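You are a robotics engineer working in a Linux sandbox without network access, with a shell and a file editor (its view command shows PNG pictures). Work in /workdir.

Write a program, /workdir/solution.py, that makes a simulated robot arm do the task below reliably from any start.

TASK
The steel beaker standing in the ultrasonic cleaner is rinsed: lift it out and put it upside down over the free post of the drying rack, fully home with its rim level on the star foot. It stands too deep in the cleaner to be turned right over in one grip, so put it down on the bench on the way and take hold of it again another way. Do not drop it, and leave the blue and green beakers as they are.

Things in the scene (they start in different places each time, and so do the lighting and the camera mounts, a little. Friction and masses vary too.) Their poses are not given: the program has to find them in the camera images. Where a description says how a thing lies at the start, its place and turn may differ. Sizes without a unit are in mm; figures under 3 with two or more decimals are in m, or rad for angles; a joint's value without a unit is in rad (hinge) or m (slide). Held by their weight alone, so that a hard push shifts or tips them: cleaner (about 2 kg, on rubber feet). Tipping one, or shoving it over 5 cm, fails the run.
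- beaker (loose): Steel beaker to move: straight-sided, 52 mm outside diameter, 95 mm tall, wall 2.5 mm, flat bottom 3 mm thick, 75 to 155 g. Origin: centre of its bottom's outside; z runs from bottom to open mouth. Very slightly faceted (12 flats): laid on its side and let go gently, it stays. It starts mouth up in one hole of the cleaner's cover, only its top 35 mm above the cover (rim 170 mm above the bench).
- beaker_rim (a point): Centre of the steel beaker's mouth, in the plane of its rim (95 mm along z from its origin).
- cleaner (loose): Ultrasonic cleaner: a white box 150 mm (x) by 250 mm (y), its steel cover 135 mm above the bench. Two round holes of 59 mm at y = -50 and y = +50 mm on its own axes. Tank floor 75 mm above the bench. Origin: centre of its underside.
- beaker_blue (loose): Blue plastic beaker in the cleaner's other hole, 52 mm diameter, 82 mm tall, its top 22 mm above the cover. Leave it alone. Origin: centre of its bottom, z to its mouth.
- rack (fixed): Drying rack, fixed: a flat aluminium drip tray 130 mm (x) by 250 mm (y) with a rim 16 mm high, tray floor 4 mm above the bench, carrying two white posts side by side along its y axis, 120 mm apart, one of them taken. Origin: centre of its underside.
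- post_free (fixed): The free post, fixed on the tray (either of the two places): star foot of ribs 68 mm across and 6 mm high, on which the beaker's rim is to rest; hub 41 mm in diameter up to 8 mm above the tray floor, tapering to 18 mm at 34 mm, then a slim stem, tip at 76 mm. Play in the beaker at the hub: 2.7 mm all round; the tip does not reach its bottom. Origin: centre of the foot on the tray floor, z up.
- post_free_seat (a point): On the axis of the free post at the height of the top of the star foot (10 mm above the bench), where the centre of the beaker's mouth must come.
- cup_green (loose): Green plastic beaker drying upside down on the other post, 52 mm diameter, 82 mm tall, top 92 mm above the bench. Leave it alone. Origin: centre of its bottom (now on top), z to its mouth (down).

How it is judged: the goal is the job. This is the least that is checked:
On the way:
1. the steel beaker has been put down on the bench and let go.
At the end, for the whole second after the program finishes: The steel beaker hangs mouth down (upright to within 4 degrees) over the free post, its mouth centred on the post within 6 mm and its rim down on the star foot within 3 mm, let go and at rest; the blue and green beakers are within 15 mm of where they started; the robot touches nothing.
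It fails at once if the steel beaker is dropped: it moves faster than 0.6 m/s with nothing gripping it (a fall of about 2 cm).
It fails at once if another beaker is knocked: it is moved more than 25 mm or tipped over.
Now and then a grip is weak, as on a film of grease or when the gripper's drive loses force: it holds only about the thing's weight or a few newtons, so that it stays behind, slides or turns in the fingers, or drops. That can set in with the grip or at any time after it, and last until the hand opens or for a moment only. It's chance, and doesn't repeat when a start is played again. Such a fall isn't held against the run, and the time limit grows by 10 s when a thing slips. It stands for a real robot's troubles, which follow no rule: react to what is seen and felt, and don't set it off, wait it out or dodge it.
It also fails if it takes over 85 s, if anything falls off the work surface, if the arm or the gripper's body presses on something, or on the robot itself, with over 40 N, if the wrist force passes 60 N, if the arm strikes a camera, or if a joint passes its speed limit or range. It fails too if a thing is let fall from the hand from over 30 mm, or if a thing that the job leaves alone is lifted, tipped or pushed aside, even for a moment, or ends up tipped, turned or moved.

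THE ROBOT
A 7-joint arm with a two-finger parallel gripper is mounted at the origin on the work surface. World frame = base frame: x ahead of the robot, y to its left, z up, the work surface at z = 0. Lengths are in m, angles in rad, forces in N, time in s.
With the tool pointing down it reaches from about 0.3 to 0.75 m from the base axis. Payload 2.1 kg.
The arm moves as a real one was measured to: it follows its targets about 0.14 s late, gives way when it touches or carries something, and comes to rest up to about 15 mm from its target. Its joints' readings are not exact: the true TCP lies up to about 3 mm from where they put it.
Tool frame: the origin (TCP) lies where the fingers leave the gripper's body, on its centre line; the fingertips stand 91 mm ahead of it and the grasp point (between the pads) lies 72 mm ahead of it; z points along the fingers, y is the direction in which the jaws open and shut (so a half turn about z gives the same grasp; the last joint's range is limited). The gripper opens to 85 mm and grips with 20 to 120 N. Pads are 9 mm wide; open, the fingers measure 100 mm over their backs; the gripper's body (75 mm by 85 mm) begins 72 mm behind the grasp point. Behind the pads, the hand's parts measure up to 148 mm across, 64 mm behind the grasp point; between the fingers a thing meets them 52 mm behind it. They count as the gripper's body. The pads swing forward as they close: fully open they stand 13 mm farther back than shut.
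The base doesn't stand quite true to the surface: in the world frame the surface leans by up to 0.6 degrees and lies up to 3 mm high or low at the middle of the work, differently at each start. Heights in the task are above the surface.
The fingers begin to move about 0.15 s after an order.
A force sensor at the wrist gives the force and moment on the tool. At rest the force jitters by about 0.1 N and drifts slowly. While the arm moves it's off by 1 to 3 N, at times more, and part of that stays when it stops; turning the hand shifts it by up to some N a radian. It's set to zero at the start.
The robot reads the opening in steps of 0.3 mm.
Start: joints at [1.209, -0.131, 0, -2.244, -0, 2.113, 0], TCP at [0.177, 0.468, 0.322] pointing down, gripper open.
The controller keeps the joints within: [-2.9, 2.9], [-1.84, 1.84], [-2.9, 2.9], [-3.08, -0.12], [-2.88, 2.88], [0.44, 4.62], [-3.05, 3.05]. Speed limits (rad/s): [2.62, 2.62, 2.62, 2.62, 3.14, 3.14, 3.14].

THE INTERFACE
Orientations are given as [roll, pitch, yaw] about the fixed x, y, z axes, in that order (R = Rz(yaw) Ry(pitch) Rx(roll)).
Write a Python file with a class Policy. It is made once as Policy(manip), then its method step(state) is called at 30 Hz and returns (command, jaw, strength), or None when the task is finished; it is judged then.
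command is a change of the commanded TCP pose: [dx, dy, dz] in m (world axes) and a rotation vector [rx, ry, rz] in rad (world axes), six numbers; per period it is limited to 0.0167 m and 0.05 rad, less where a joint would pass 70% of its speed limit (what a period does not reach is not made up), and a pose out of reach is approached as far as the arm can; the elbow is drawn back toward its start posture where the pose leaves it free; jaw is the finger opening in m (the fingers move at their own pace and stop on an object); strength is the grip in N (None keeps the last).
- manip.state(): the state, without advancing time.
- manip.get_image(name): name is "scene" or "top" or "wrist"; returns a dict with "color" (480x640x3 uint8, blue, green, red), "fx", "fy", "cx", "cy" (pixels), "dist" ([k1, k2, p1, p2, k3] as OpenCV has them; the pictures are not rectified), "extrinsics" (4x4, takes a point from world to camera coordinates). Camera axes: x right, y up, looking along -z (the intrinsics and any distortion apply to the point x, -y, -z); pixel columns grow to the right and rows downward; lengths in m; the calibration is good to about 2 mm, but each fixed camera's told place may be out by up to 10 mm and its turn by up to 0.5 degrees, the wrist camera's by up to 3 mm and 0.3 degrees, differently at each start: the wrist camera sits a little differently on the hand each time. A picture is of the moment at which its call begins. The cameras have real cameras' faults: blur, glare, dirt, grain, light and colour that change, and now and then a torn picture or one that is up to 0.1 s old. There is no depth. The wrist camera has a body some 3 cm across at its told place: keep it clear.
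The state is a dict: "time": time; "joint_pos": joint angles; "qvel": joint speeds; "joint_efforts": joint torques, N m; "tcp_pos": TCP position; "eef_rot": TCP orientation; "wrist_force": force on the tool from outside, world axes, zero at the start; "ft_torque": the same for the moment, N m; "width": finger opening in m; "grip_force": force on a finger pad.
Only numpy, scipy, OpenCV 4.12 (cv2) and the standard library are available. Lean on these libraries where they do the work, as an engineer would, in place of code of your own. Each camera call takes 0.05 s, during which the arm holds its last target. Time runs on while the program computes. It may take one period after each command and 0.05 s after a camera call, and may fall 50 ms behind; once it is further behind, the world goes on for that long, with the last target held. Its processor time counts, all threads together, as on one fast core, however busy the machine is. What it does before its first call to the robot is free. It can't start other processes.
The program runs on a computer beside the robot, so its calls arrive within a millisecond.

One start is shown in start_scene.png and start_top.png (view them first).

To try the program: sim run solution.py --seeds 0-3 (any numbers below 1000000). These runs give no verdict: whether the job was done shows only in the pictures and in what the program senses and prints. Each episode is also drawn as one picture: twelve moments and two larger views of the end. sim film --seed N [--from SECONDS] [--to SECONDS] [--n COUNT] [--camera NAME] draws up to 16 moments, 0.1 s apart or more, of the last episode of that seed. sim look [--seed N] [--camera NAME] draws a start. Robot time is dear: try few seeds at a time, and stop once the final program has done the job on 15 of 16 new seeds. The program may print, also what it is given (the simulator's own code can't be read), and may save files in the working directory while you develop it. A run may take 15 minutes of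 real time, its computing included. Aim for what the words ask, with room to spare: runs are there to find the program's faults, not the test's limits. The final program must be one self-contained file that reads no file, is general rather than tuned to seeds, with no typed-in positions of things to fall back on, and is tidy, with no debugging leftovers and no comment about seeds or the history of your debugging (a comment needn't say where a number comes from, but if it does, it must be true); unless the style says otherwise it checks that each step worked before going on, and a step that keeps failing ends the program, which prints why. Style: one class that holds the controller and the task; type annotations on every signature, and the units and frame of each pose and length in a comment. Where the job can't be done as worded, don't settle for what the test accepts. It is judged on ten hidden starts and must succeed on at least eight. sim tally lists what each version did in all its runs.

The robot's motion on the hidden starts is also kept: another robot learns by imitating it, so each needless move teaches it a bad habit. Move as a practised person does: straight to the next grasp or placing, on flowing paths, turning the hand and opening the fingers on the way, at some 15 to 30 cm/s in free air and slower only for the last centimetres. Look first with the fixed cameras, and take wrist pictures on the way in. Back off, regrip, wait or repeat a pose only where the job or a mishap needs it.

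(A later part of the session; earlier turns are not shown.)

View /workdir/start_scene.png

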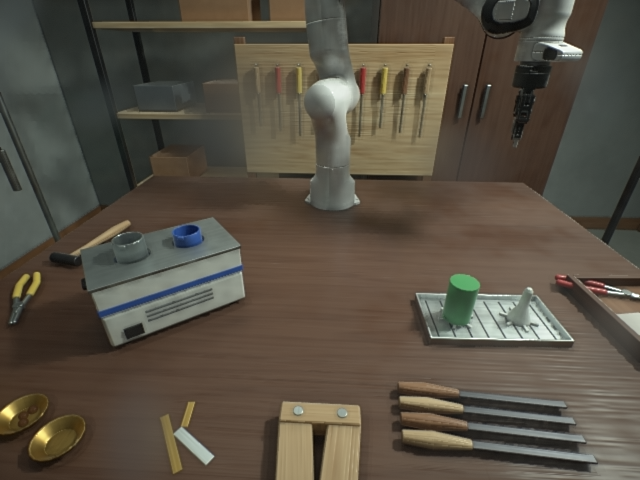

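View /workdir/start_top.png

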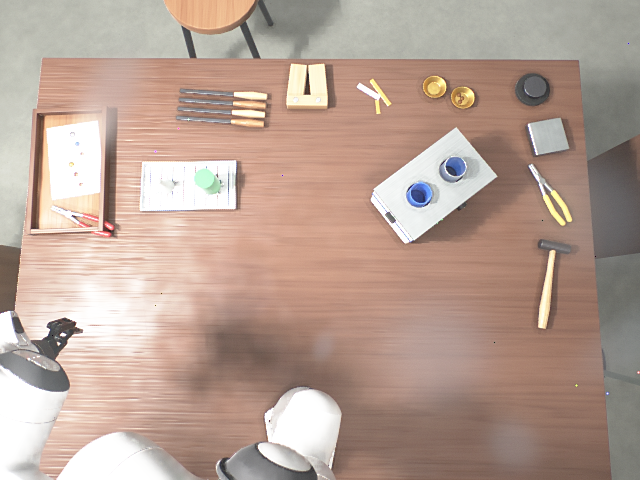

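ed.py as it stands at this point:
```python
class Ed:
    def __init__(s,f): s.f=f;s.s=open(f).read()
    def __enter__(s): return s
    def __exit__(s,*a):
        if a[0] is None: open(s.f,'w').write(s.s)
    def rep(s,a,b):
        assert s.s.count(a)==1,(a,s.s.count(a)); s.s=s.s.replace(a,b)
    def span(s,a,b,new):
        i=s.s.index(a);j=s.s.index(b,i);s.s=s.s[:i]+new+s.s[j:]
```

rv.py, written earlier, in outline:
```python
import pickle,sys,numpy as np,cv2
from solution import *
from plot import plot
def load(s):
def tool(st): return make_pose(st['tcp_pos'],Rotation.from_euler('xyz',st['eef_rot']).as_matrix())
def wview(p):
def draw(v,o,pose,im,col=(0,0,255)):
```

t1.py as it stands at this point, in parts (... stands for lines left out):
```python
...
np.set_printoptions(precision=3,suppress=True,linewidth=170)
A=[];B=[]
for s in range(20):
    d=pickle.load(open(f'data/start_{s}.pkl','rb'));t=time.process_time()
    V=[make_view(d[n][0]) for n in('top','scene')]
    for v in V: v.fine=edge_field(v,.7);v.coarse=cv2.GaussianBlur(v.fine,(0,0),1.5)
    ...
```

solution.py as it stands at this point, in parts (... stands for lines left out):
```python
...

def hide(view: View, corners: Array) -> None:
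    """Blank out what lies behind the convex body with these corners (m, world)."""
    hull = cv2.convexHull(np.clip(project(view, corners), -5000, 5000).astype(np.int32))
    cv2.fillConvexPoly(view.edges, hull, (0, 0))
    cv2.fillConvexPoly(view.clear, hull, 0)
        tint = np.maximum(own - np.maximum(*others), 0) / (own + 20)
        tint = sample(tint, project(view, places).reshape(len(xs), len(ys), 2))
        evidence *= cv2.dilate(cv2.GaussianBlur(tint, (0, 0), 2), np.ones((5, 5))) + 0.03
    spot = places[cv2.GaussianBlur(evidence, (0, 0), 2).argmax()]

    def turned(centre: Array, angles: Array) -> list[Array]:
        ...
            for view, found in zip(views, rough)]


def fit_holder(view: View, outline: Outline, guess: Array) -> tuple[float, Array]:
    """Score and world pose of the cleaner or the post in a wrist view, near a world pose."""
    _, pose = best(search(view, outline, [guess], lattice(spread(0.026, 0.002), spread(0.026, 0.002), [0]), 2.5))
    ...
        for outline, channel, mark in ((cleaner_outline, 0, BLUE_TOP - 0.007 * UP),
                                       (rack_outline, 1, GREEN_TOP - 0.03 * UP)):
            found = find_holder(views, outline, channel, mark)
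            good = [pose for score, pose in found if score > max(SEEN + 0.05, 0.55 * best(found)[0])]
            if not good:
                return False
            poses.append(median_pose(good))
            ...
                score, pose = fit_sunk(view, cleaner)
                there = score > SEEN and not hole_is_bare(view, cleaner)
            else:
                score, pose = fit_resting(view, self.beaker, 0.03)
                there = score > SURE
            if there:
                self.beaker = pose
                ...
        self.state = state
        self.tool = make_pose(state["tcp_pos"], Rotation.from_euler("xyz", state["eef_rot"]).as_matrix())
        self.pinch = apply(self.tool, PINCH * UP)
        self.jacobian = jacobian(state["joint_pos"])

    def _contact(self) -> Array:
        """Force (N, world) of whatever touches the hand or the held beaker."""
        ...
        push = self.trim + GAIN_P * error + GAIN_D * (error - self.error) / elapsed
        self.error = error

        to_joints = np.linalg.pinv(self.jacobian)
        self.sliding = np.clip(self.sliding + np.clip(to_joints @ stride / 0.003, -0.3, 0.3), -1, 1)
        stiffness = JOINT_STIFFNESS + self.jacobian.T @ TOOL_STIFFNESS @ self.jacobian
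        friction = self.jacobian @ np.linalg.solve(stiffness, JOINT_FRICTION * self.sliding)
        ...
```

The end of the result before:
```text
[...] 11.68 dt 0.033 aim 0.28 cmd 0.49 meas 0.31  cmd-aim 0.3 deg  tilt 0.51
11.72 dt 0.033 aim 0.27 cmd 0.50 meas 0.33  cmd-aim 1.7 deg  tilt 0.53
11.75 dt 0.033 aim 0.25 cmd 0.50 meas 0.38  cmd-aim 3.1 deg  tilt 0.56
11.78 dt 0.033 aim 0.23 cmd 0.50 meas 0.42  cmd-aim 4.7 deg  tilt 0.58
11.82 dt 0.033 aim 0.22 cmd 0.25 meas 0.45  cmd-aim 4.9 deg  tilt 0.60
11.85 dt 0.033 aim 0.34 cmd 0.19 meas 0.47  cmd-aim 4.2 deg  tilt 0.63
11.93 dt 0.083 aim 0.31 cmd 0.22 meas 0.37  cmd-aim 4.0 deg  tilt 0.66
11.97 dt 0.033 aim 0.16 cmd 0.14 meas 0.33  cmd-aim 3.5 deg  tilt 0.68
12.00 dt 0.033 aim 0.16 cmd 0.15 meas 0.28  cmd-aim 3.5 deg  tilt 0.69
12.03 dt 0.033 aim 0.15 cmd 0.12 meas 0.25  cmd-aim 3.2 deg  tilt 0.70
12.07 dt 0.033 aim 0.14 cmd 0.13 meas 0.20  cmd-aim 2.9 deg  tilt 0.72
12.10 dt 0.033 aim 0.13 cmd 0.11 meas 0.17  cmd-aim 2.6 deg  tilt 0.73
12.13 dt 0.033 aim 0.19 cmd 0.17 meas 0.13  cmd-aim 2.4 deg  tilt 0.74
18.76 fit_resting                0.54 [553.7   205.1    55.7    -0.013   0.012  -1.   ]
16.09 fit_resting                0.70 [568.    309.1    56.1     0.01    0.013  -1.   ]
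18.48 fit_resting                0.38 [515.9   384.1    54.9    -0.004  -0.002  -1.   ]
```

```bash
cd /workdir; python3 - <<'E'
from ed import Ed
with Ed('p1.py') as e:
    e.rep("    hull = cv2.convexHull","    if np.min(corners @ view.matrix[2, :3] + view.matrix[2, 3]) < 0.005:  # not in front of the camera\n        return\n    hull = cv2.convexHull")
with Ed('p2.py') as e:
    e.rep('        self.jacobian = jacobian(state["joint_pos"])\n','')
    e.rep("        to_joints = np.linalg.pinv(self.jacobian)\n",'        to_tool = jacobian(self.state["joint_pos"] + 3 * LAG * self.state["qvel"])  # where the target is\n        to_joints = np.linalg.pinv(to_tool)\n')
    e.s=e.s.replace("self.jacobian","to_tool")
    e.rep("                score, pose = fit_resting(view, self.beaker, 0.03)\n",'''                green = apply(self.rack, GREEN_TOP - HALF * UP)
                if np.linalg.norm(view.eye - green) < np.linalg.norm(view.eye - self.beaker[:3, 3]):
                    hide(view, green + 1.06 * BEAKER_POINTS)
                score, pose = fit_resting(view, self.beaker, 0.03)
''')
E
cat p1.py p2.py > solution.py; cat > t14.py <<'E'
from rv import *
from multiprocessing import Pool
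def f(s):
    d=pickle.load(open(f'data/start_{s}.pkl','rb'));o=[]
    for blind in(None,'top','scene'):
        class M:
            def state(m):return d['state']
            def get_image(m,n):
                p=dict(d[n][1])
                if n==blind:p['color']=np.clip(np.random.default_rng(s).normal(245,6,(480,640,3)),0,255).astype(np.uint8)
                return p
        p=Policy(M());ok=p._survey();x=np.array([p.beaker[:3,3],apply(p.rack,SEAT)])
        if blind is None:ref=x
        o.append((ok,(np.linalg.norm(x-ref,axis=1)*1e3).astype(int).tolist()))
    return s,o
with Pool(4) as p:
    for r in p.map(f,range(20)):print(*r)
E
OMP_NUM_THREADS=1 python3 t14.py
```

```text
0 [(True, [0, 0]), (True, [16, 30]), (True, [14, 0])]
1 [(True, [0, 0]), (True, [11, 13]), (True, [12, 14])]
2 [(True, [0, 0]), (True, [4, 4]), (True, [4, 5])]
3 [(True, [0, 0]), (True, [7, 4]), (True, [7, 3])]
4 [(True, [0, 0]), (True, [8, 4]), (True, [7, 3])]
5 [(True, [0, 0]), (True, [3, 0]), (True, [4, 1])]
6 [(True, [0, 0]), (True, [2, 2]), (True, [1, 2])]
7 [(True, [0, 0]), (True, [4, 9]), (True, [6, 6])]
8 [(True, [0, 0]), (True, [7, 8]), (True, [5, 7])]
9 [(True, [0, 0]), (True, [5, 6]), (True, [5, 7])]
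10 [(True, [0, 0]), (True, [1, 3]), (True, [1, 3])]
11 [(True, [0, 0]), (True, [6, 8]), (False, [449, 494])]
12 [(True, [0, 0]), (True, [1, 5]), (True, [1, 5])]
13 [(True, [0, 0]), (True, [6, 5]), (True, [5, 5])]
14 [(True, [0, 0]), (True, [3, 2]), (True, [3, 3])]
15 [(True, [0, 0]), (True, [20, 4]), (True, [1, 3])]
16 [(True, [0, 0]), (False, [644, 618]), (True, [0, 11])]
17 [(True, [0, 0]), (True, [11, 5]), (True, [11, 5])]
18 [(True, [0, 0]), (True, [5, 4]), (True, [5, 6])]
19 [(True, [0, 0]), (True, [9, 7]), (True, [8, 7])]
```

```bash
cd /workdir; python3 - <<'E'
from ed import Ed
with Ed('p1.py') as e:
    e.span("    spot = places[cv2.Gauss","def fit_holder",'''    evidence = cv2.GaussianBlur(evidence, (0, 0), 2).ravel()

    def turned(centre: Array, angles: Array) -> list[Array]:
        return [make_pose(centre, turn(angle * UP)) @ make_pose(-mark) for angle in angles]

    yaws = np.radians(np.arange(0, 360, 4))
    wide = lattice(spread(0.03, 0.005), spread(0.03, 0.005), [0])
    near = lattice(spread(0.006, 0.0015), spread(0.006, 0.0015), [0])
    for _ in range(5):
        spot = places[evidence.argmax()]
        evidence[np.linalg.norm(places - spot, axis=1) < 0.06] = 0
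        rough = [search(view, outline, turned(spot, yaws), wide, 1.7) for view in views]
        index = np.sum([[score for score, _ in found] for found in rough], axis=0).argmax()
        near_yaws = yaws[index] + np.radians(spread(4, 1))
        fits = [best(search(view, outline, turned(apply(found[index][1], mark), near_yaws), near, 0.7))
                for view, found in zip(views, rough)]
        if best(fits)[0] > SURE:
            break
    return fits


''')
with Ed('p2.py') as e:
    e.rep("max(SEEN + 0.05, 0.55 * best(found)[0])]\n            if not good:","0.55 * best(found)[0]]\n            if best(found)[0] <= SURE:")
E
cat p1.py p2.py > solution.py; OMP_NUM_THREADS=1 python3 t14.py | sed -n '1p;12p;16p;17p'; python3 fake.py 0 8 | cut -c1-110; awk 'length>118' solution.py; wc -l solution.py; cat p1.py
```

```bash
cd /workdir; sed -n 1,300p p2.py
```

```text
0 [(True, [0, 0]), (False, [554, 539]), (True, [14, 0])]
11 [(True, [0, 0]), (True, [6, 8]), (True, [5, 8])]
15 [(True, [0, 0]), (True, [20, 4]), (True, [1, 3])]
16 [(True, [0, 0]), (False, [644, 618]), (True, [0, 11])]
0 t=18.5 miss=2.0 az=-1.00 hand[10  4 51 21 69 34] b=19 beaker[20 95 22 93 33] lim=0.52(q7) cpu=0.03 | grip 5.
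1 t=18.2 miss=2.2 az=-1.00 hand[ 9  6 52 40 16 34] b=20 beaker[13 81 52 25 36] lim=0.20(q4) cpu=0.06 | grip 4.
2 t=18.2 miss=2.5 az=-1.00 hand[10  3 35 20 77 35] b=19 beaker[28 61 27 94 21] lim=0.51(q4) cpu=0.06 | grip 4.
3 t=18.1 miss=2.4 az=-1.00 hand[10  6 37 43 23 34] b=19 beaker[29 69 61 25 46] lim=0.42(q4) cpu=0.05 | grip 4.
4 t=18.0 miss=2.5 az=-1.00 hand[10  4 51 46 59 33] b=19 beaker[20 70 63 89 25] lim=0.47(q7) cpu=0.04 | grip 4.
5 t=17.8 miss=2.2 az=-1.00 hand[10  5 37 66 74 35] b=19 beaker[24 64 61 93 25] lim=0.21(q4) cpu=0.04 | grip 4.
6 t=18.0 miss=2.0 az=-1.00 hand[11  4 51 67 64 34] b=20 beaker[14 83 62 97 33] lim=0.40(q7) cpu=0.05 | grip 4.
7 t=17.7 miss=2.5 az=-1.00 hand[10  6 51 66 91 34] b=20 beaker[ 8 76 63 90 27] lim=0.30(q7) cpu=0.05 | grip 4.
        detour = sum(np.linalg.norm((spots - end)[:, :2], axis=1) ** 2 for end in (self.pinch, apply(self.rack, SEAT)))
            ends = [gaps[:, [k]] - 0.004 + 0.1 * np.linalg.norm((arch[::4] - arch[k])[:, :3], axis=1) for k in (0, -1)]
1142 solution.py
"""Move the steel beaker from the ultrasonic cleaner to the drying rack, upside down.

The hand swings like a pendulum about its jaw axis. Slanted one way it takes the
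beaker by the rim, swings a quarter turn and lays it on the bench. It swings back,
takes the closed end, and a second quarter turn brings the mouth down over the post.

Units: m, rad, N, s; picture coordinates in pixels. Frames: "world" is the robot's base
frame and "tool" the TCP frame. The cleaner's and the rack's frames are the task's, turned
so that the plastic beaker is on the +y side. The steel beaker's frame lies at its centre,
with z toward the mouth.
A *pose* is a 4x4 matrix from a thing's own frame to the frame named.
A *stance* is a hand pose with a level jaw axis, [x, y, z, yaw, tilt]: the pinch point
(m, world), the heading of the tool's x axis and the turn about the jaw axis (rad).
Tilt 0 points straight down; with a positive tilt the wrist camera is uppermost.
A *hold* is the beaker's place in the hand, [x, y, z, angle]: its centre (m, tool) and
how far its mouth would lean from straight up toward the heading at tilt 0 (rad).
"""

from collections.abc import Callable, Generator, Iterator, Sequence
from types import SimpleNamespace
from typing import Any

import cv2
import numpy as np
from numpy.typing import ArrayLike
from scipy.interpolate import BPoly, PchipInterpolator
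from scipy.ndimage import uniform_filter1d
from scipy.optimize import minimize
from scipy.spatial.transform import Rotation

Array = np.ndarray
View = SimpleNamespace  # a rectified picture with its camera, see make_view
# Camera position -> visible edges as rows of [point (m), direction], all in a thing's frame.
Outline = Callable[[Array], Array]
Steps = Generator[None, None, Any]  # an action: yields once per control period
Route = PchipInterpolator  # time (s) -> [stance, path still to go (m)]

UP = np.array([0.0, 0.0, 1.0])

# The things (m, each in its own frame).
RADIUS, BORE = 0.0254, 0.0229  # steel beaker: mean outer and inner radius over its 12 flats
HALF = 0.0475  # half its height
CLEANER_SIZE = (0.076, 0.126, 0.135)  # half x, half y, height
TRAY_SIZE = (0.065, 0.125, 0.016)  # half x, half y, height
HOLE_RADIUS, TRAY_FLOOR = 0.0295, 0.004
STEEL_CENTRE = np.array([0.0, -0.05, 0.075 + HALF])  # cleaner frame
BLUE_TOP = np.array([0.0, 0.05, 0.157])  # cleaner frame
SEAT = np.array([0.0, -0.06, 0.010])  # rack frame
POST_TIP = np.array([0.0, -0.06, 0.080])  # rack frame
GREEN_TOP = np.array([0.0, 0.06, 0.092])  # rack frame
POST_PROFILE = ((0.0205, 0.012), (0.009, 0.038), (0.007, 0.074))  # radius, z in the rack frame

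# The arm: modified DH rows (a in m, d in m, alpha in rad), the last one ending at the TCP.
LINKS = ((0, 0.333, 0), (0, 0, -np.pi / 2), (0, 0.316, np.pi / 2), (0.0825, 0, np.pi / 2),
         (-0.0825, 0.384, -np.pi / 2), (0, 0, np.pi / 2), (0.088, 0.2078, np.pi / 2))
JOINT_LOW = np.array([-2.9, -1.84, -2.9, -3.08, -2.88, 0.44, -3.05])  # rad
JOINT_HIGH = np.array([2.9, 1.84, 2.9, -0.7, 2.88, 4.62, 3.05])  # rad; elbow kept from stretching
JOINT_SPEED = np.array([2.62] * 4 + [3.14] * 3)  # rad/s; the robot cuts commands at 70 % of this
# Rough figures for how the arm gives way, used to push through its friction.
JOINT_FRICTION = np.array([0.55, 0.9, 0.55, 0.85, 0.5, 0.26, 0.23])  # N m
JOINT_STIFFNESS = np.diag([40.0, 30, 50, 25, 35, 25, 10])  # N m/rad
TOOL_STIFFNESS = np.diag([400.0] * 3 + [15.0] * 3)  # N/m and N m/rad
PERIOD, SHUTTER = 1 / 30, 0.05  # s per command and per picture
LAG = 0.056  # s: the arm follows like three such lags in a row
GAIN_P, GAIN_I, GAIN_D = 0.6, 5.0, 0.05  # on the pose error; 1, 1/s and s
PINCH = 0.076  # m along tool z: where the beaker's axis passes between the pads
OPEN, GRIP = 0.085, 70.0  # jaw opening in m, grip in N
HOLDING = (0.043, 0.056)  # m: openings that mean the beaker is between the pads

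# The motion.
SLANT, MAX_TILT = np.radians(45), np.radians(58)  # usual and largest tilt of the hand
CRUISE, NEAR, CREEP = 0.28, 0.11, 0.025  # m/s: in free air, beside things, feeling for contact
ACCELERATION = 0.55  # m/s^2
EASING = 2.2  # 1/s: speed allowed for each m still to go
STANCE_SCALE = np.array([1, 1, 1, 0.28, 0.28])  # m of path per unit of a stance
BY_RIM, BY_BOTTOM = HALF - 0.0155, 0.023 - HALF  # m from the beaker's centre toward its mouth
OVERTRAVEL = 0.008  # m that a placing move may go on below the expected contact
TOUCH, BUMP = 3.0, 22.0  # N: contact when placing, unexpected collision
SEEN, SURE = 0.27, 0.36  # least outline score: to follow a thing known to be there, to prove it there
MAX_MISHAPS, TIME_LIMIT = 4, 80.0  # the program gives up beyond these; s


# ---------------------------------------------------------------- geometry

def make_pose(position: ArrayLike, rotation: Array | None = None) -> Array:
    """Pose from a position (m) and a rotation matrix given in the same frame."""
    pose = np.eye(4)
    pose[:3, 3] = position
    if rotation is not None:
        pose[:3, :3] = rotation
    return pose


def turn(vector: ArrayLike) -> Array:
    """Rotation matrix of a rotation vector (rad)."""
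    return cv2.Rodrigues(np.asarray(vector, float))[0]


def swing(yaw: float, lean: float) -> Array:
    """Rotation that leans the z axis by `lean` toward the heading `yaw` (rad)."""
    return turn([0, 0, yaw]) @ turn([0, lean, 0])


def wrap(angle: float) -> float:
    """The same angle (rad) within -pi..pi."""
    return (angle + np.pi) % (2 * np.pi) - np.pi


def apply(pose: Array, points: ArrayLike) -> Array:
    """Points (m) taken from a pose's own frame to its parent frame."""
    return np.asarray(points) @ pose[:3, :3].T + pose[:3, 3]


def lattice(xs: ArrayLike, ys: ArrayLike, zs: ArrayLike) -> Array:
    """All combinations of three lists of coordinates, as rows."""
    return np.stack(np.meshgrid(xs, ys, zs, indexing="ij"), -1).reshape(-1, 3).astype(float)


def spread(reach: float, step: float) -> Array:
    """Values from -reach to reach, `step` apart."""
    return step * np.arange(-round(reach / step), round(reach / step) + 1)


def tool_pose(stance: Array) -> Array:
    """World pose of the tool at a stance."""
    rotation = swing(stance[3], stance[4]) * [1, -1, -1]
    return make_pose(stance[:3] - PINCH * rotation[:, 2], rotation)


def hold_pose(hold: Array) -> Array:
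    """The beaker's pose in the tool frame for a hold."""
    return make_pose(hold[:3], np.diag([1, -1, -1]) @ swing(0, hold[3]))


def hold_of(pose: Array) -> Array:
    """The hold nearest to a beaker pose in the tool frame."""
    return np.r_[pose[:3, 3], np.arctan2(pose[0, 2], -pose[2, 2])]


def bearing(vector: Array) -> float:
    """Heading (rad) of a world vector, or of a world point as seen from the robot's base."""
    return float(np.arctan2(vector[1], vector[0]))


def beaker_pose(centre: Array, axis: Array) -> Array:
    """World pose of the beaker from its centre (m) and the direction of its mouth."""
    return make_pose(centre, swing(bearing(axis), np.arctan2(np.hypot(*axis[:2]), axis[2])))


def is_lying(axis: Array) -> bool:
    """Whether a beaker with this unit axis (world) is on its side rather than on an end."""
    return bool(abs(axis[2]) < 0.7)


def rest_height(axis: Array) -> float:
    """Height (m) of the centre of a beaker with this unit axis (world) above what it rests on."""
    return RADIUS if is_lying(axis) else HALF


def link_poses(joints: Array) -> Array:
    """World poses of the seven links at the joint angles (rad); the last is the tool's."""
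    poses = [np.eye(4)]
    for (a, d, alpha), angle in zip(LINKS, joints):
        poses.append(poses[-1] @ make_pose([a, 0, 0], turn([alpha, 0, 0]))
                     @ make_pose([0, 0, d], turn([0, 0, angle])))
    return np.array(poses[1:])


def jacobian(joints: Array) -> Array:
    """Joint speeds (rad/s) -> TCP velocity (m/s) and spin (rad/s), world axes."""
    links = link_poses(joints)
    axes, origins = links[:, :3, 2], links[:, :3, 3]
    return np.hstack([np.cross(axes, origins[-1] - origins), axes]).T


def difference(goal: Array, start: Array) -> Array:
    """Shift (m) and rotation vector (rad) from one pose to another, in their parent frame."""
    spin = Rotation.from_matrix(goal[:3, :3] @ start[:3, :3].T).as_rotvec()
    return np.r_[goal[:3, 3] - start[:3, 3], spin]


def moved(pose: Array, change: Array) -> Array:
    """A pose after a shift (m) and a turn about its origin (rad), both in its parent frame."""
    return make_pose(pose[:3, 3] + change[:3], turn(change[3:]) @ pose[:3, :3])


def median_pose(poses: Sequence[Array]) -> Array:
    """Median of the last three poses, which outvotes one stale or torn picture."""
    return moved(poses[-1], np.median([difference(pose, poses[-1]) for pose in poses[-3:]], axis=0))


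# ---------------------------------------------------------------- outlines
# All lengths in m, in the frame of the thing drawn; `eye` is the camera's position there.

def line(start: ArrayLike, end: ArrayLike, count: int) -> Array:
    """Edge samples along a straight line."""
    run = np.subtract(end, start)
    points = start + (np.arange(count)[:, None] + 0.5) / count * run
    return np.hstack([points, np.tile(run / np.linalg.norm(run), (count, 1))])


def ring(y: float, z: float, radius: float, count: int, eye: Array | None = None) -> Array:
    """Edge samples on a level circle about (0, y, z); given an eye, only the side facing it."""
    angles = np.linspace(0, 2 * np.pi, count, endpoint=False)
    outward = np.column_stack([np.cos(angles), np.sin(angles), np.zeros(count)])
    edges = np.hstack([[0, y, z] + radius * outward, outward[:, [1, 0, 2]] * [-1, 1, 0]])
    return edges if eye is None else edges[outward @ (eye - [0, y, z]) > radius]


def flanks(eye: Array, y: float, low: Sequence[float], high: Sequence[float], count: int) -> Array:
    """Silhouette of an upright cone about (0, y) between two (radius, z) sections."""
    slope = (high[0] - low[0]) / (high[1] - low[1])
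    cosine = (low[0] + slope * (eye[2] - low[1])) / np.hypot(eye[0], eye[1] - y)
    if abs(cosine) >= 1:
        return np.zeros((0, 6))
    angles = np.arctan2(eye[1] - y, eye[0]) + np.arccos(cosine) * np.array([-1, 1])
    return np.vstack([line(*([r * np.cos(a), y + r * np.sin(a), z] for r, z in (low, high)), count)
                      for a in angles])


def box_edges(size: Sequence[float], eye: Array | None = None) -> Array:
    """Top edges of a box; given an eye, also the walls that it sees fairly square on."""
    corners = np.array([[1, 1], [-1, 1], [-1, -1], [1, -1]]) * size[:2]
    top, edges = size[2], []
    for a, b in zip(corners, np.roll(corners, -1, axis=0)):
        count = int(np.linalg.norm(a - b) / 0.012)
        edges.append(line([*a, top], [*b, top], count))
        if eye is not None and (eye[:2] - a) @ (a + b) > 0 and eye[2] < 1.5 * np.hypot(*eye[:2]):
            edges += [line([*a, 0.006], [*b, 0.006], count),
                      line([*a, 0.01], [*a, top], 5), line([*b, 0.01], [*b, top], 5)]
    return np.vstack(edges)


def not_behind(edges: Array, eye: Array, y: float, radius: float, top: float) -> Array:
    """The edge samples that an upright cylinder about (0, y), reaching up to `top`, does not hide."""
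    rays = (eye - edges[:, :3]) / np.linalg.norm((eye - edges[:, :3])[:, :2], axis=1, keepdims=True)
    to_axis = [0, y] - edges[:, :2]
    middle = np.sum(to_axis * rays[:, :2], axis=1)
    half_chord = np.sqrt(np.maximum(radius ** 2 + middle ** 2 - np.sum(to_axis ** 2, axis=1), 0))
    enters_at = edges[:, 2] + (middle - half_chord) * rays[:, 2]
    return edges[(half_chord == 0) | (middle + half_chord < 0) | (enters_at > top)]


def beaker_outline(eye: Array) -> Array:
    """The whole steel beaker."""
    faced = HALF + 0.05 * np.hypot(*eye[:2])  # an end seen more nearly edge on shows as one line
    edges = [flanks(eye, 0, (RADIUS, -HALF), (RADIUS, HALF), 20),
             ring(0, -HALF, RADIUS, 40, None if eye[2] < -faced else eye),
             ring(0, HALF, RADIUS, 40, None if eye[2] > faced else eye)]
    if eye[2] > faced:
        floor = ring(0, 0.003 - HALF, BORE, 40)
        in_mouth = floor[:, :2] + (eye[:2] - floor[:, :2]) * (HALF - floor[0, 2]) / (eye[2] - floor[0, 2])
        edges += [ring(0, HALF, BORE, 40), floor[np.hypot(*in_mouth.T) < BORE]]
    return np.vstack(edges)


def distant_outline(eye: Array) -> Array:
    """A few samples of the steel beaker, enough for a wide search."""
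    return beaker_outline(eye)[::3]


def sunk_outline(eye: Array) -> Array:
    """The part of the steel beaker that stands above the cleaner's cover."""
    cover = CLEANER_SIZE[2] - STEEL_CENTRE[2]
    return np.vstack([flanks(eye, 0, (RADIUS, cover), (RADIUS, HALF), 8),
                      ring(0, HALF, RADIUS, 40), ring(0, HALF, BORE, 40)])


def cleaner_outline(eye: Array) -> Array:
    """The cleaner with both beakers in it."""
    cover, edges = CLEANER_SIZE[2], [box_edges(CLEANER_SIZE, eye)]
    for _, y, z in (BLUE_TOP, STEEL_CENTRE + HALF * UP):
        edges += [ring(y, z, RADIUS, 16), ring(y, cover, HOLE_RADIUS, 24, eye),
                  flanks(eye, y, (RADIUS, cover), (RADIUS, z), 2)]
    return np.vstack(edges)


def rack_outline(eye: Array) -> Array:
    """The tray, the green beaker and the free post."""
    hub, neck, tip = POST_PROFILE
    return np.vstack([box_edges(TRAY_SIZE), ring(*GREEN_TOP[1:], RADIUS, 16),
                      flanks(eye, GREEN_TOP[1], (RADIUS, SEAT[2]), (RADIUS, GREEN_TOP[2]), 6),
                      flanks(eye, SEAT[1], hub, neck, 3), flanks(eye, SEAT[1], neck, tip, 4)])
< truncated lines 299-306 >
...                                        for y in np.linspace(-0.105, 0.105, 8) for side in (-0.0015, 0.0015)])
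    edges = np.vstack([not_behind(not_behind(tray, eye, SEAT[1], *hub), eye, SEAT[1], *tip),
                       ring(SEAT[1], TRAY_FLOOR, hub[0], 32, eye),
                       flanks(eye, SEAT[1], hub, neck, 12), flanks(eye, SEAT[1], neck, tip, 16)])
    return not_behind(edges, eye, GREEN_TOP[1], RADIUS, GREEN_TOP[2]) - np.r_[SEAT, 0, 0, 0]


# ---------------------------------------------------------------- vision

def make_view(picture: dict[str, Any]) -> View:
    """Rectify a picture and extract its edges.

    `matrix` projects world points (m) to pixels and `eye` is the camera's position
    (m, world). `edges` holds each pixel's edge normal as a doubled angle's cosine and
    sine, scaled to 0..1 by how far the edge stands out from its surroundings, so that
    neither exposure nor the sense of the contrast matters. `clear` is 0 where hidden.
    """
    lens = np.array([[picture["fx"], 0, picture["cx"]], [0, picture["fy"], picture["cy"]], [0, 0, 1]])
    color = picture["color"]
    if np.any(picture["dist"]):
        color = cv2.undistort(color, lens, np.asarray(picture["dist"]))
    color = cv2.GaussianBlur(color.astype(np.float32), (0, 0), 1.0)
    gx, gy = cv2.Sobel(color, -1, 1, 0, scale=1 / 8), cv2.Sobel(color, -1, 0, 1, scale=1 / 8)
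    xx, yy, xy = (cv2.transform(product, np.ones((1, 3))) for product in (gx * gx, gy * gy, gx * gy))
    scale = xx + yy + (1.5 * cv2.blur(np.sqrt(xx + yy), (41, 41))) ** 2 + 4
    extrinsics = np.asarray(picture["extrinsics"], float)
    return View(color=color, edges=cv2.merge([(xx - yy) / scale, 2 * xy / scale]),
                clear=np.ones(scale.shape, np.uint8), eye=np.linalg.inv(extrinsics)[:3, 3],
                matrix=lens @ np.diag([1.0, -1, -1]) @ extrinsics[:3])


def project(view: View, points: Array) -> Array:
    """Pixels of points (m, world)."""
    pixels = cv2.perspectiveTransform(points.reshape(-1, 1, 3), view.matrix)
    return pixels.reshape(*points.shape[:-1], 2)


def sample(image: Array, pixels: Array) -> Array:
    """An image's values at a 2-D array of pixels; zero outside it."""
    return cv2.remap(image, pixels.astype(np.float32), None, cv2.INTER_LINEAR)


def hide(view: View, corners: Array) -> None:
    """Blank out what lies behind the convex body with these corners (m, world)."""
    if np.min(corners @ view.matrix[2, :3] + view.matrix[2, 3]) < 0.005:  # not in front of the camera
        return
    hull = cv2.convexHull(np.clip(project(view, corners), -5000, 5000).astype(np.int32))
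    cv2.fillConvexPoly(view.edges, hull, (0, 0))
    cv2.fillConvexPoly(view.clear, hull, 0)


def trace(view: View, outline: Outline, pose: Array) -> tuple[Array, Array]:
    """An outline at a world pose: its points (m, world) and the `edges` values they should have."""
    edges = outline((view.eye - pose[:3, 3]) @ pose[:3, :3])
    points = apply(pose, edges[:, :3])
    along = project(view, points + 1e-4 * edges[:, 3:] @ pose[:3, :3].T) - project(view, points)
    doubled = 2 * np.arctan2(along[:, 1], along[:, 0])
    return points, -np.column_stack([np.cos(doubled), np.sin(doubled)]).astype(np.float32)


def match(view: View, field: Array, outline: Outline, pose: Array, shifts: Array) -> Array:
    """How well (-1..1) an edge field bears out an outline at each shift (m, world) of a world pose."""
    points, wanted = trace(view, outline, pose)
    seen = sample(field, project(view, points + shifts[:, None]))
    return seen.reshape(len(shifts), -1) @ wanted.ravel() / len(points)


def search(view: View, outline: Outline, poses: Sequence[Array], shifts: Array,
           blur: float) -> list[tuple[float, Array]]:
    """For each world pose, its best score and pose over the shifts (m, thing's frame)."""
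    field = cv2.GaussianBlur(view.edges, (0, 0), blur)
    found = []
    for pose in poses:
        scores = match(view, field, outline, pose, shifts @ pose[:3, :3].T)
        found.append((float(scores.max()), pose @ make_pose(shifts[scores.argmax()])))
    return found


def best(found: Sequence[tuple[float, Array]]) -> tuple[float, Array]:
    """The (score, pose) pair with the highest score."""
    return found[int(np.argmax([score for score, _ in found]))]


def refine(view: View, outline: Outline, pose: Array, freedom: Array) -> tuple[float, Array]:
    """Fit a world pose to the nearest edges; return the score of its visible part, and the pose.

    Each row of `freedom` is a way the thing may move, at its likely size: a shift (m)
    and a rotation vector (rad) about the thing's origin, both in world axes.
    """
    def cost(amounts: Array) -> tuple[float, Array]:
        probes = amounts + nudges
        seen = sample(field, pixels + np.tensordot(probes, flow, 1))
        costs = 0.006 * np.sum(probes ** 2, axis=1) - np.mean(np.sum(seen * wanted, axis=2), axis=1)
        ahead, behind = costs[1:].reshape(2, -1)
        return costs[0], (ahead - behind) / (2 * sizes)

    for blur in (2.0, 0.8):
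        field = cv2.GaussianBlur(view.edges, (0, 0), blur)
        points, wanted = trace(view, outline, pose)
        pixels = project(view, points)
        motion = freedom[:, None, :3] + np.cross(freedom[:, None, 3:], points - pose[:3, 3])
        flow = (project(view, points + 0.01 * motion) - pixels) / 0.01
        sizes = 0.5 / (np.abs(flow).max(axis=(1, 2)) + 0.1)
        nudges = np.vstack([np.zeros(len(sizes)), np.diag(sizes), -np.diag(sizes)])
        move = minimize(cost, np.zeros(len(sizes)), jac=True, method="SLSQP",
                        options={"maxiter": 15, "ftol": 1e-4}).x @ freedom
        pose = moved(pose, move)
    points, wanted = trace(view, outline, pose)
    pixels = project(view, points[None])
    visible = max(int(sample(view.clear, pixels).sum()), 0.4 * len(points))
    return float(np.sum(sample(field, pixels) * wanted) / visible), pose


def find_holder(views: Sequence[View], outline: Outline, channel: int,
                mark: Array) -> list[tuple[float, Array]]:
    """Score and world pose of the cleaner or the rack in each fixed view.

    The plastic beaker on it, of colour `channel` and at `mark` (m, holder frame), gives
    the place roughly; the outline is then turned about that place until it fits.
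    """
    xs, ys = np.arange(0.2, 0.85, 0.005), spread(0.7, 0.005)  # m, world: all the arm can reach
    places = lattice(xs, ys, [mark[2]])
    evidence = np.ones((len(xs), len(ys)), np.float32)
    for view in views:
        others = list(cv2.split(cv2.GaussianBlur(view.color, (0, 0), 3)))
        own = others.pop(channel)
        tint = np.maximum(own - np.maximum(*others), 0) / (own + 20)
        tint = sample(tint, project(view, places).reshape(len(xs), len(ys), 2))
        evidence *= cv2.dilate(cv2.GaussianBlur(tint, (0, 0), 2), np.ones((5, 5))) + 0.03
    evidence = cv2.GaussianBlur(evidence, (0, 0), 2).ravel()

    def turned(centre: Array, angles: Array) -> list[Array]:
        return [make_pose(centre, turn(angle * UP)) @ make_pose(-mark) for angle in angles]

    yaws = np.radians(np.arange(0, 360, 4))
    wide = lattice(spread(0.03, 0.005), spread(0.03, 0.005), [0])
    near = lattice(spread(0.006, 0.0015), spread(0.006, 0.0015), [0])
    for _ in range(5):
        spot = places[evidence.argmax()]
        evidence[np.linalg.norm(places - spot, axis=1) < 0.06] = 0
        rough = [search(view, outline, turned(spot, yaws), wide, 1.7) for view in views]
        index = np.sum([[score for score, _ in found] for found in rough], axis=0).argmax()
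        near_yaws = yaws[index] + np.radians(spread(4, 1))
        fits = [best(search(view, outline, turned(apply(found[index][1], mark), near_yaws), near, 0.7))
                for view, found in zip(views, rough)]
        if best(fits)[0] > SURE:
            break
    return fits


def fit_holder(view: View, outline: Outline, guess: Array) -> tuple[float, Array]:
    """Score and world pose of the cleaner or the post in a wrist view, near a world pose."""
    _, pose = best(search(view, outline, [guess], lattice(spread(0.026, 0.002), spread(0.026, 0.002), [0]), 2.5))
    return refine(view, outline, pose, np.diag([0.004, 0.004, 0.004, 0, 0, 0.02])[[0, 1, 2, 5]])


def fit_sunk(view: View, cleaner: Array) -> tuple[float, Array]:
    """Score and world pose of the steel beaker in its hole, given the cleaner's world pose."""
    play = lattice(spread(0.005, 0.001), spread(0.005, 0.001), [0])
    _, pose = best(search(view, sunk_outline, [cleaner @ make_pose(STEEL_CENTRE)], play, 1.0))
    score, fitted = refine(view, sunk_outline, pose, 0.002 * np.eye(6)[:3])
    return (score, fitted) if np.linalg.norm(fitted - pose) < 0.006 else (0.0, pose)


def fit_resting(view: View, guess: Array, lean: float = 0.01) -> tuple[float, Array]:
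    """Score and world pose of the free beaker near a world pose, leaning from it by about `lean` (rad)."""
    lying = is_lying(guess[:3, 2])
    poses = [moved(guess, np.r_[0, 0, 0, yaw * UP]) for yaw in spread(0.2 * lying, 0.1)]
    shifts = lattice(spread(0.022 if lying else 0.014, 0.002), spread(0.014, 0.002), spread(0.005, 0.005))
    shifts = shifts @ turn(bearing(guess[:3, 2]) * UP).T @ guess[:3, :3]
    _, pose = best(search(view, beaker_outline, poses, shifts, 2.0))
    return refine(view, beaker_outline, pose, np.diag([0.003, 0.003, 0.002, lean, lean, 0.05]))


def fit_held(view: View, hold: Array) -> tuple[float, Array]:
    """Score and hold of the beaker in a wrist view, even if it has slid or turned from `hold`."""
    def fair(score: float, pose: Array) -> tuple[float, Array]:
        """Mark down a pose that shows fewer edges, since it fits by chance more easily."""
        return score * min(1.0, np.sqrt(len(trace(view, beaker_outline, pose)[0]) / usual)), pose

    def polish(found: list[tuple[float, Array]]) -> tuple[float, Array]:
        freedom = np.zeros((4, 6))
        freedom[:3, :3] = (view.tool[:3, :3] * [0.003, 0.002, 0.003]).T
        freedom[3, 3:] = 0.03 * view.tool[:3, 1]
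        score, pose = fair(*refine(view, beaker_outline, best([fair(*pair) for pair in found])[1], freedom))
        return score, hold_of(np.linalg.inv(view.tool) @ pose)

    def turned(angles: Array) -> list[Array]:
        return [view.tool @ make_pose(PINCH * UP, turn([0, angle, 0])) @ make_pose(-PINCH * UP)
                @ hold_pose(hold) for angle in angles]

    usual = len(trace(view, beaker_outline, view.tool @ hold_pose(hold))[0])
    near = lattice(spread(0.004, 0.001), spread(0.003, 0.001), spread(0.004, 0.002))
    wide = lattice(spread(0.010, 0.002), [0], spread(0.03, 0.0025))
    kept = polish(search(view, beaker_outline, turned(np.zeros(1)), near, 1.5))
    slipped = polish(search(view, beaker_outline, turned(spread(1.8, 0.1)), wide, 2.5))
    return slipped if slipped[0] > max(kept[0], SEEN) + 0.06 else kept


def hole_is_bare(view: View, cleaner: Array) -> bool:
    """Whether the far edge of the steel beaker's hole shows, given the cleaner's world pose.

    From straight above that edge cannot be told from the beaker's rim, and the answer is no.
    """
    def far_edge(eye: Array) -> Array:
        away = (STEEL_CENTRE - eye) / np.hypot(*(STEEL_CENTRE - eye)[:2])
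        return ring(STEEL_CENTRE[1], CLEANER_SIZE[2], HOLE_RADIUS, 60, STEEL_CENTRE + 2 * HOLE_RADIUS * away)

    ray = view.eye - apply(cleaner, STEEL_CENTRE)
    score, _ = best(search(view, far_edge, [cleaner], lattice(spread(0.002, 0.001), spread(0.002, 0.001), [0]), 0.8))
    return bool(np.hypot(*ray[:2]) > 0.25 * ray[2] and score > 0.5)


def shows_mouth(view: View, pose: Array) -> bool:
    """Whether the end of the beaker (world pose) that faces the camera is the open one.

    The flat bottom shades evenly from side to side; the hollow does not.
    """
    eye = apply(np.linalg.inv(pose), view.eye)
    face = pose @ make_pose(np.sign(eye[2]) * HALF * UP, turn(bearing(eye) * UP))
    along, across = spread(0.008, 0.001), spread(0.019, 0.001)  # m on that face
    pixels = project(view, apply(face, lattice(along, across, [0]))).reshape(len(along), -1, 2)
    shade = sample(view.color, pixels).mean(axis=(0, 2))
    uneven = shade - np.polyval(np.polyfit(across, shade, 1), across)
    return bool(uneven.std() > 0.04 * shade.mean())


def find_loose(views: Sequence[View], cleaner: Array) -> tuple[float, Array]:
    """Score and world pose of the beaker anywhere on the bench or the cleaner (world pose).

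    The first view, the wrist's, still holds the fixtures' edges and so counts for less.
    Which end is the mouth is left open.
    """
    def scan(axes: Sequence[Array], places: Array, blur: float) -> list[tuple[float, Array]]:
        fields = [cv2.GaussianBlur(view.edges, (0, 0), blur) for view in views]
        found = []
        for axis in axes:
            pose = beaker_pose(rest_height(axis) * UP, axis)
            scores = sum(match(view, field, distant_outline, pose, places) for view, field in zip(views, fields))
            for _ in range(3):
                k = scores.argmax()
                found.append((float(scores[k]), make_pose(places[k]) @ pose))
                scores[np.linalg.norm(places - places[k], axis=1) < 0.04] = -1
        return found

    ground = lattice(np.arange(0.1, 0.8, 0.006), spread(0.66, 0.006), [0])  # m, world
    ground = ground[np.abs(np.linalg.norm(ground, axis=1) - 0.52) < 0.3]
    on_cover = np.all(np.abs(apply(np.linalg.inv(cleaner), ground)[:, :2]) < CLEANER_SIZE[:2], axis=1)
    ground[on_cover, 2] = CLEANER_SIZE[2]
    rough = scan([UP] + [turn(yaw * UP)[:, 0] for yaw in np.radians(np.arange(0, 180, 15))], ground, 1.8)
    fine, slack = [], np.diag([0.002, 0.002, 0.002, 0, 0, 0.04])[[0, 1, 2, 5]]
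    for k in np.argsort([score for score, _ in rough])[-12:]:
        centre, axis = rough[k][1][:3, 3], rough[k][1][:3, 2]
        nearby = lattice(spread(0.008, 0.002), spread(0.008, 0.002), [0, 0.006]) + centre - rest_height(axis) * UP
        _, pose = best(scan([turn(yaw * UP) @ axis for yaw in spread(0.16, 0.08)], nearby, 1.2))
        scores = [max(refine(view, beaker_outline, pose, slack)[0], 0) for view in views]
        fine.append((float(sum(scores) - 0.4 * scores[0]), pose))
    return best(fine)


def hand_parts(width: float) -> list[Array]:
    """Corners (m, tool frame) of convex bodies that enclose the gripper at an opening (m)."""
    half, back = width / 2, 0.013 * (width / OPEN) ** 2
    knuckle = lattice([-0.014, 0.014], [half + 0.002, half + 0.022], [0.034 - back])
    finger = [lattice([-0.005, 0.005], [half + 0.001, half + 0.009], [0.04, 0.09 - back]),
              lattice([-0.007, 0.007], [half + 0.004, half + 0.02], [0.03, 0.064 - back]),
              np.vstack([knuckle, lattice([-0.02, 0.02], [0.008, 0.08], [-0.016])])]
    body = lattice([-0.019, 0.019], [-0.08, 0.08], [-0.04, -0.013])
    return [body, *finger, *(part * [1, -1, 1] for part in finger)]
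```

```text
# ---------------------------------------------------------------- paths

HAND_POINTS = np.vstack([  # m, tool frame
    lattice([-0.005, 0.005], [-0.05, 0.05], [0.06, 0.087]),  # fingers
    lattice([-0.014, 0.014], [-0.07, -0.045, 0.045, 0.07], [0.035]),  # knuckles
    lattice([-0.018, 0.018], spread(0.074, 0.037), [0.008]),  # palm
    lattice(spread(0.0375, 0.0375), spread(0.0425, 0.0425), np.linspace(-0.1, 0, 5)),  # body
    lattice([-0.092, -0.06], [-0.015, 0.02], [-0.1, -0.065]),  # camera
    lattice(spread(0.07, 0.07), spread(0.07, 0.035), [-0.12, -0.18])])  # wrist
BEAKER_POINTS = np.vstack([ring(0, z, RADIUS, 12)[:, :3] for z in spread(HALF, HALF)])  # m, beaker frame


def solid_gap(beyond: Array) -> Array:
    """Signed distance (m) to a box or cylinder, from how far (m) a point lies beyond each of its bounds."""
    return np.linalg.norm(np.maximum(beyond, 0), axis=-1) + np.minimum(beyond.max(axis=-1), 0)


def time_path(path: Array, limits: Array, feel: float) -> Route:
    """Time a row of stances within a speed limit (m/s) for each, easing to a creep for the last `feel` (m)."""
    steps = np.diff(path, axis=0) * STANCE_SCALE
    lengths = np.linalg.norm(steps, axis=1) + 1e-9
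    along = np.r_[0, np.cumsum(lengths)]
    limits = np.minimum(limits, CREEP + EASING * np.maximum(along[-1] - along - feel, 0 if feel else 0.012))
    bends = np.linalg.norm(np.diff(steps / lengths[:, None], axis=0), axis=1) / lengths[1:]  # 1/m
    squares = np.r_[0, np.minimum(limits[1:-1] ** 2, 1.5 * ACCELERATION / (bends + 1e-6) + NEAR ** 2), 0]
    speeds = np.sqrt(np.min(squares + 2 * ACCELERATION * np.abs(along - along[:, None]), axis=1))
    times = np.r_[0, np.cumsum(2 * lengths / (speeds[1:] + speeds[:-1]))]
    ticks = np.arange(-3, times[-1] / PERIOD + 4) * PERIOD
    samples = Route(times, np.column_stack([path, along[-1] - along]))(np.clip(ticks, 0, times[-1]))
    return Route(ticks - ticks[0], uniform_filter1d(samples, 7, axis=0, mode="nearest"))


# ---------------------------------------------------------------- controller and task

class Policy:
    """Steers the arm through the job. A step that goes wrong raises RuntimeError."""

    def __init__(self, manip: Any) -> None:
        cv2.setNumThreads(1)
        self.manip = manip
        self._sense(manip.state())
        self.aim = np.r_[self.pinch, self.state["eef_rot"][2], 0.0]  # stance wanted now
        self.lagging = np.tile(self.aim, (4, 1))  # the last aim sent, and the same after each lag
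        self.commanded = self.tool.copy()  # the robot's own target pose, world
        self.error = np.zeros(6)  # pose error at the pinch point (m, rad; world)
        self.trim = np.zeros(6)  # its integral's share of the command (m, rad; world)
        self.sliding = np.zeros(7)  # sense (-1..1) in which each joint last moved
        self.idle_force = np.zeros(3)  # wrist reading without contact (N, world)
        self.correction = np.zeros(5)  # change of the current route's goal stance
        self.sent_at = self.state["time"]  # s
        self.jaw = OPEN  # m
        self.cleaner, self.rack, self.beaker = np.eye(4), np.eye(4), np.eye(4)  # world poses, at rest
        self.hold: Array | None = None  # None while the hand is empty
        self.start_views: dict[str, View] = {}
        self.rested = False  # whether the beaker has been put down on the bench
        self.ends_known = True  # False once it has been loose and may have turned end for end
        self.task = self._run()

    def step(self, state: dict[str, Any]) -> tuple[Array, float, float] | None:
        """Advance one period: TCP change (m, rad; world), jaw opening (m) and grip (N)."""
        self._sense(state)
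        try:
            next(self.task)
        except StopIteration:
            return None
        return self._servo(), self.jaw, GRIP

    # ------------------------------------------------------------ the task

    def _run(self) -> Steps:
        """Take the beaker and put it down, each time nearer to the goal, until it is on the post."""
        if not any(self._survey() for _ in range(4)):
            print("Giving up: the fixed cameras do not show the cleaner and the rack.")
            return
        mishaps, lost = 0, False
        while mishaps <= MAX_MISHAPS and self.state["time"] < TIME_LIMIT:
            try:
                if lost:
                    yield from self._recover()
                    lost = False
                else:
                    yield from self._pick()
                    yield from self._place()
                if self._is_home():
                    aside, above, lean = self._miss()
                    print(f"Done: the rim is seen {1000 * aside:.1f} mm off the post's axis and "
                          f"{1000 * above:.1f} mm above the foot, leaning {np.degrees(lean):.1f} degrees.")
                    return
            except RuntimeError as mishap:
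                print(f"Mishap at {self.state['time']:.1f} s: {mishap}.")
                mishaps, lost = mishaps + 1, True
        print("Giving up:", "too many mishaps." if mishaps > MAX_MISHAPS else "out of time.")

    def _survey(self) -> bool:
        """Find the cleaner and the rack with the fixed cameras; say whether both were seen."""
        top, scene = views = [make_view(self.manip.get_image(name)) for name in ("top", "scene")]
        self.start_views = {"top": top, "scene": scene}
        top.holders, scene.holders, poses = [], [], []
        for outline, channel, mark in ((cleaner_outline, 0, BLUE_TOP - 0.007 * UP),
                                       (rack_outline, 1, GREEN_TOP - 0.03 * UP)):
            found = find_holder(views, outline, channel, mark)
            good = [pose for score, pose in found if score > 0.55 * best(found)[0]]
            if best(found)[0] <= SURE:
                return False
            poses.append(median_pose(good))
            for view, (score, pose) in zip(views, found):
                view.holders.append(pose if score > SEEN else poses[-1])
        self.cleaner, self.rack = poses
        self.beaker = self.cleaner @ make_pose(STEEL_CENTRE)
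        return True

    def _pick(self) -> Steps:
        """Go to the beaker, correcting the aim from wrist pictures on the way, and grip it."""
        goal, along = self._choose_grasp()
        axis = self.beaker[:3, 2]
        far = np.linalg.norm(goal[:3] - self.aim[:3]) > 0.12
        entry = -0.035 * tool_pose(goal)[:3, 2] if far else 0.012 * UP
        route = self._route(goal, 0.004 * UP * (self.aim[2] < goal[2] + 0.015), entry)
        sunk, cleaners, beakers, needed = self._is_sunk(), [], [], SEEN
        for left, view in self._follow(route, (0.012, 0.26), 0.15):
            if view is not None:
                score, pose = self._sight_sunk(view, cleaners) if sunk else fit_resting(view, self.beaker)
                if score > needed:
                    beakers.append(pose)
                    self.beaker, needed = median_pose(beakers), max(needed, 0.7 * score)
                    self.correction[:3] = apply(self.beaker, along * UP) - goal[:3]
                    self.correction[3] = is_lying(axis) * wrap(bearing(self.beaker[:3, 2]) - bearing(axis))
            if left < 0.012 and not beakers and not self._confirm():
                raise RuntimeError("the wrist camera does not see the beaker where it should be")
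            yield
        yield from self._arrive()
        yield from self._work_jaw(0.0)
        self.hold = hold_of(np.linalg.inv(self.tool) @ self.beaker) * [1, 0, 1, 1]
        self._check_grip()

    def _place(self) -> Steps:
        """Carry the beaker to the best place that its hold allows, and let go."""
        for attempt in range(6):
            insecure = attempt > 1 or (attempt == 1 and self.state["grip_force"] < 0.6 * GRIP)
            lean, hang = self._choose_lean(insecure)
            if (yield from self._carry(lean, hang)):
                break
        else:
            raise RuntimeError("the beaker could not be put down in six tries")
        self.beaker, self.hold = self.tool @ hold_pose(self.hold), None
        yield from self._work_jaw(OPEN)
        if hang:
            yield from self._withdraw()
            if not any(self._confirm() and self._is_home() for _ in range(3)):
                raise RuntimeError("the beaker is not home on the post")
        else:
            centre, axis = self.beaker[:3, 3], self.beaker[:3, 2]
            centre[2] = np.clip(centre[2], rest_height(axis) - 0.005, rest_height(axis) + 0.005)
            self.beaker = beaker_pose(centre, axis * ([1, 1, 0] if is_lying(axis) else UP))
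            self.rested = True

    def _carry(self, lean: float, hang: bool) -> Steps:
        """Bring the beaker, leaning by `lean` (rad), down on the post or the bench.

        Returns True once it rests there and False if the move must be planned anew.
        """
        centre, yaw = self._choose_seat() if hang else self._choose_spot(lean)
        goal = self._stance_for(centre - OVERTRAVEL * UP, yaw, lean)
        entry = OVERTRAVEL + (POST_TIP[2] - SEAT[2] + 0.018 if hang else 0.015)  # m straight down
        feel = OVERTRAVEL + 0.006  # m before the route's end from where contact is expected
        route = self._route(goal, self._lift_needed() * UP, entry * UP, feel)
        holds, doubts, seats = [], 0, []
        for left, view in self._follow(route, (feel + 0.004, np.inf), 0.2):
            self._check_grip()
            if view is not None:
                score, hold = fit_held(view, self.hold)
                hold[3] = self.hold[3] + wrap(hold[3] - self.hold[3])
                if score > SEEN:
                    shifted = np.linalg.norm((hold - self.hold) * [1, 0, 1, HALF]) > 0.01
                    doubts = doubts + 1 if shifted else 0
                    if doubts > 1:
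                        print(f"The beaker has shifted in the fingers at {self.state['time']:.1f} s.")
                        self.hold = hold
                        return False
                    if not shifted:
                        holds.append(hold)
                        self.hold = np.median(holds[-3:], axis=0)
                if hang and left < entry + 0.25:
                    self._sight_post(view, seats)
                    centre = apply(self.rack, SEAT + HALF * UP)
                if left < entry + 0.25 and route(0)[5] - left > 0.07:
                    self.correction = self._stance_for(centre - OVERTRAVEL * UP, yaw, lean) - goal
            if left < entry and self._contact()[2] > (TOUCH if left < feel else 2.5 * TOUCH):
                break
            yield
        gap = yield from self._press(centre[2], hang)
        if hang and gap > 0.05 and not self.ends_known:
            print("The beaker met the tip of the post: it must be the wrong way up.")
            self.hold[3] = wrap(self.hold[3] + np.pi)
        return gap < (0.005 if hang else 0.015)

    def _press(self, height: float, seat: bool) -> Steps:
        """Press the beaker down lightly, giving way sideways, until it bears on its support.

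        `height` is where its centre should then be (m, world); to `seat` it, the pressing
        goes on while the hub's taper guides it there. Returns how far (m) above that it is.
        """
        self.aim[2] = self.pinch[2] - 0.001
        for _ in range(45):
            yield
            self._check_grip()
            force, gap = self._contact(), apply(self.tool, self.hold[:3])[2] - height
            on_taper = seat and 0.002 < gap < 0.05
            if gap < -(0.006 if seat else 0.012) or (force[2] > TOUCH / 2 and not on_taper):
                break
            self.aim[:2] += 0.003 * PERIOD * (force[:2] - np.clip(force[:2], -1.5, 1.5))
            self.aim[2] += 0.003 * PERIOD * (force[2] - 2 * TOUCH)
        return gap

    def _withdraw(self) -> Steps:
        """Draw the open hand back, clear of the beaker."""
        yield from self._travel(self.aim + np.r_[0.025 * UP - 0.04 * self.tool[:3, 2], 0, 0], 0.0)

    def _recover(self) -> Steps:
        """After a mishap, get the hand empty and find out where the beaker is."""
        self.aim[:3] = self.lagging[1, :3]
        if self.hold is not None and HOLDING[0] < self.state["width"] < HOLDING[1]:
            yield from self._place()
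            return
        self.hold, self.ends_known = None, False
        yield from self._work_jaw(OPEN)
        if self._confirm():
            return
        lost_at = self.pinch
        for side, needed in ((0.0, 0.45), (-0.7, 0.4), (0.5, 0.3)):  # rad about the base; score
            toward = bearing(lost_at) + 0.27 + side * np.sign(lost_at[1])
            spot = turn(toward * UP) @ [np.clip(np.hypot(*lost_at[:2]), 0.42, 0.6), 0, 0.29]
            yield from self._travel(np.r_[spot, toward + 1.45, 0.45], 0.03 * (side == 0))
            for self.beaker in (self.cleaner @ make_pose(STEEL_CENTRE),
                                beaker_pose(apply(self.rack, SEAT + HALF * UP), -UP)):
                if self._confirm():
                    return
            score, self.beaker = find_loose([self._wrist_view(), *self._changes()], self.cleaner)
            if score > needed and (yield from self._inspect()):
                return
        raise RuntimeError("the beaker is nowhere to be seen")

    def _inspect(self) -> Steps:
        """Look closely at one end of the beaker to tell mouth from bottom; say whether it was there."""
        centre, axis = self.beaker[:3, 3], self.beaker[:3, 2]
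        usual = bearing(centre) + 0.5
        if not is_lying(axis):
            stances = [np.r_[centre + height * UP, usual + 1.0, 0.1] for height in (0.12, 0.2)]
        else:
            yaw = usual + wrap(2 * (bearing(axis) - usual)) / 2
            stances = [np.r_[centre + turn(yaw * UP) @ [ahead, 0, height], yaw, tilt]
                       for ahead, height, tilt in ((-0.06, 0.09, -0.5), (0.15, 0.07, 0.7), (-0.1, 0.17, -0.4),
                                                   (0.2, 0.17, 0.6), (-0.08, 0.17, 0.0), (0.2, 0.17, 0.3))]
        yield from self._travel(stances[self._first_workable(stances, 0.02)], 0.0)
        view = self._wrist_view()
        score, pose = fit_resting(view, self.beaker, 0.1)
        mouth_faces_camera = (view.eye - pose[:3, 3]) @ pose[:3, 2] > 0
        sense = 1 if mouth_faces_camera == shows_mouth(view, pose) else -1
        self.beaker = beaker_pose(pose[:3, 3], sense * pose[:3, 2])
        return score > SURE

    # ------------------------------------------------------------ checks

    def _check_grip(self) -> None:
        """Raise unless the jaws stand a beaker's width apart."""
        if not HOLDING[0] < self.state["width"] < HOLDING[1]:
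            raise RuntimeError(f"the beaker is not in the fingers ({1000 * self.state['width']:.0f} mm apart)")

    def _confirm(self) -> bool:
        """Whether the wrist camera sees the beaker about where it is believed to be; updates its pose."""
        for _ in range(2):
            view = self._wrist_view()
            if self._is_sunk():
                _, cleaner = fit_holder(view, cleaner_outline, self.cleaner)
                score, pose = fit_sunk(view, cleaner)
                there = score > SEEN and not hole_is_bare(view, cleaner)
            else:
                green = apply(self.rack, GREEN_TOP - HALF * UP)
                if np.linalg.norm(view.eye - green) < np.linalg.norm(view.eye - self.beaker[:3, 3]):
                    hide(view, green + 1.06 * BEAKER_POINTS)
                score, pose = fit_resting(view, self.beaker, 0.03)
                there = score > SURE
            if there:
                self.beaker = pose
                return True
        return False

    def _is_sunk(self) -> bool:
        """Whether the beaker was last seen standing in its hole in the cleaner."""
        miss = self.beaker[:3, 3] - apply(self.cleaner, STEEL_CENTRE)
        return bool(np.linalg.norm(miss) < 0.02 and self.beaker[2, 2] > 0.9)

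    def _miss(self) -> tuple[float, float, float]:
        """How far (m) beside and above the seat the rim's centre was last seen, and its lean (rad)."""
        offset = apply(self.beaker, HALF * UP) - apply(self.rack, SEAT)
        return np.hypot(*offset[:2]), offset[2], np.arccos(np.clip(-self.beaker[2, 2], -1, 1))

    def _is_home(self) -> bool:
        """Whether the beaker was last seen mouth down on the seat."""
        return bool(np.all(np.less(self._miss(), (0.006, 0.003, 0.06))))
```

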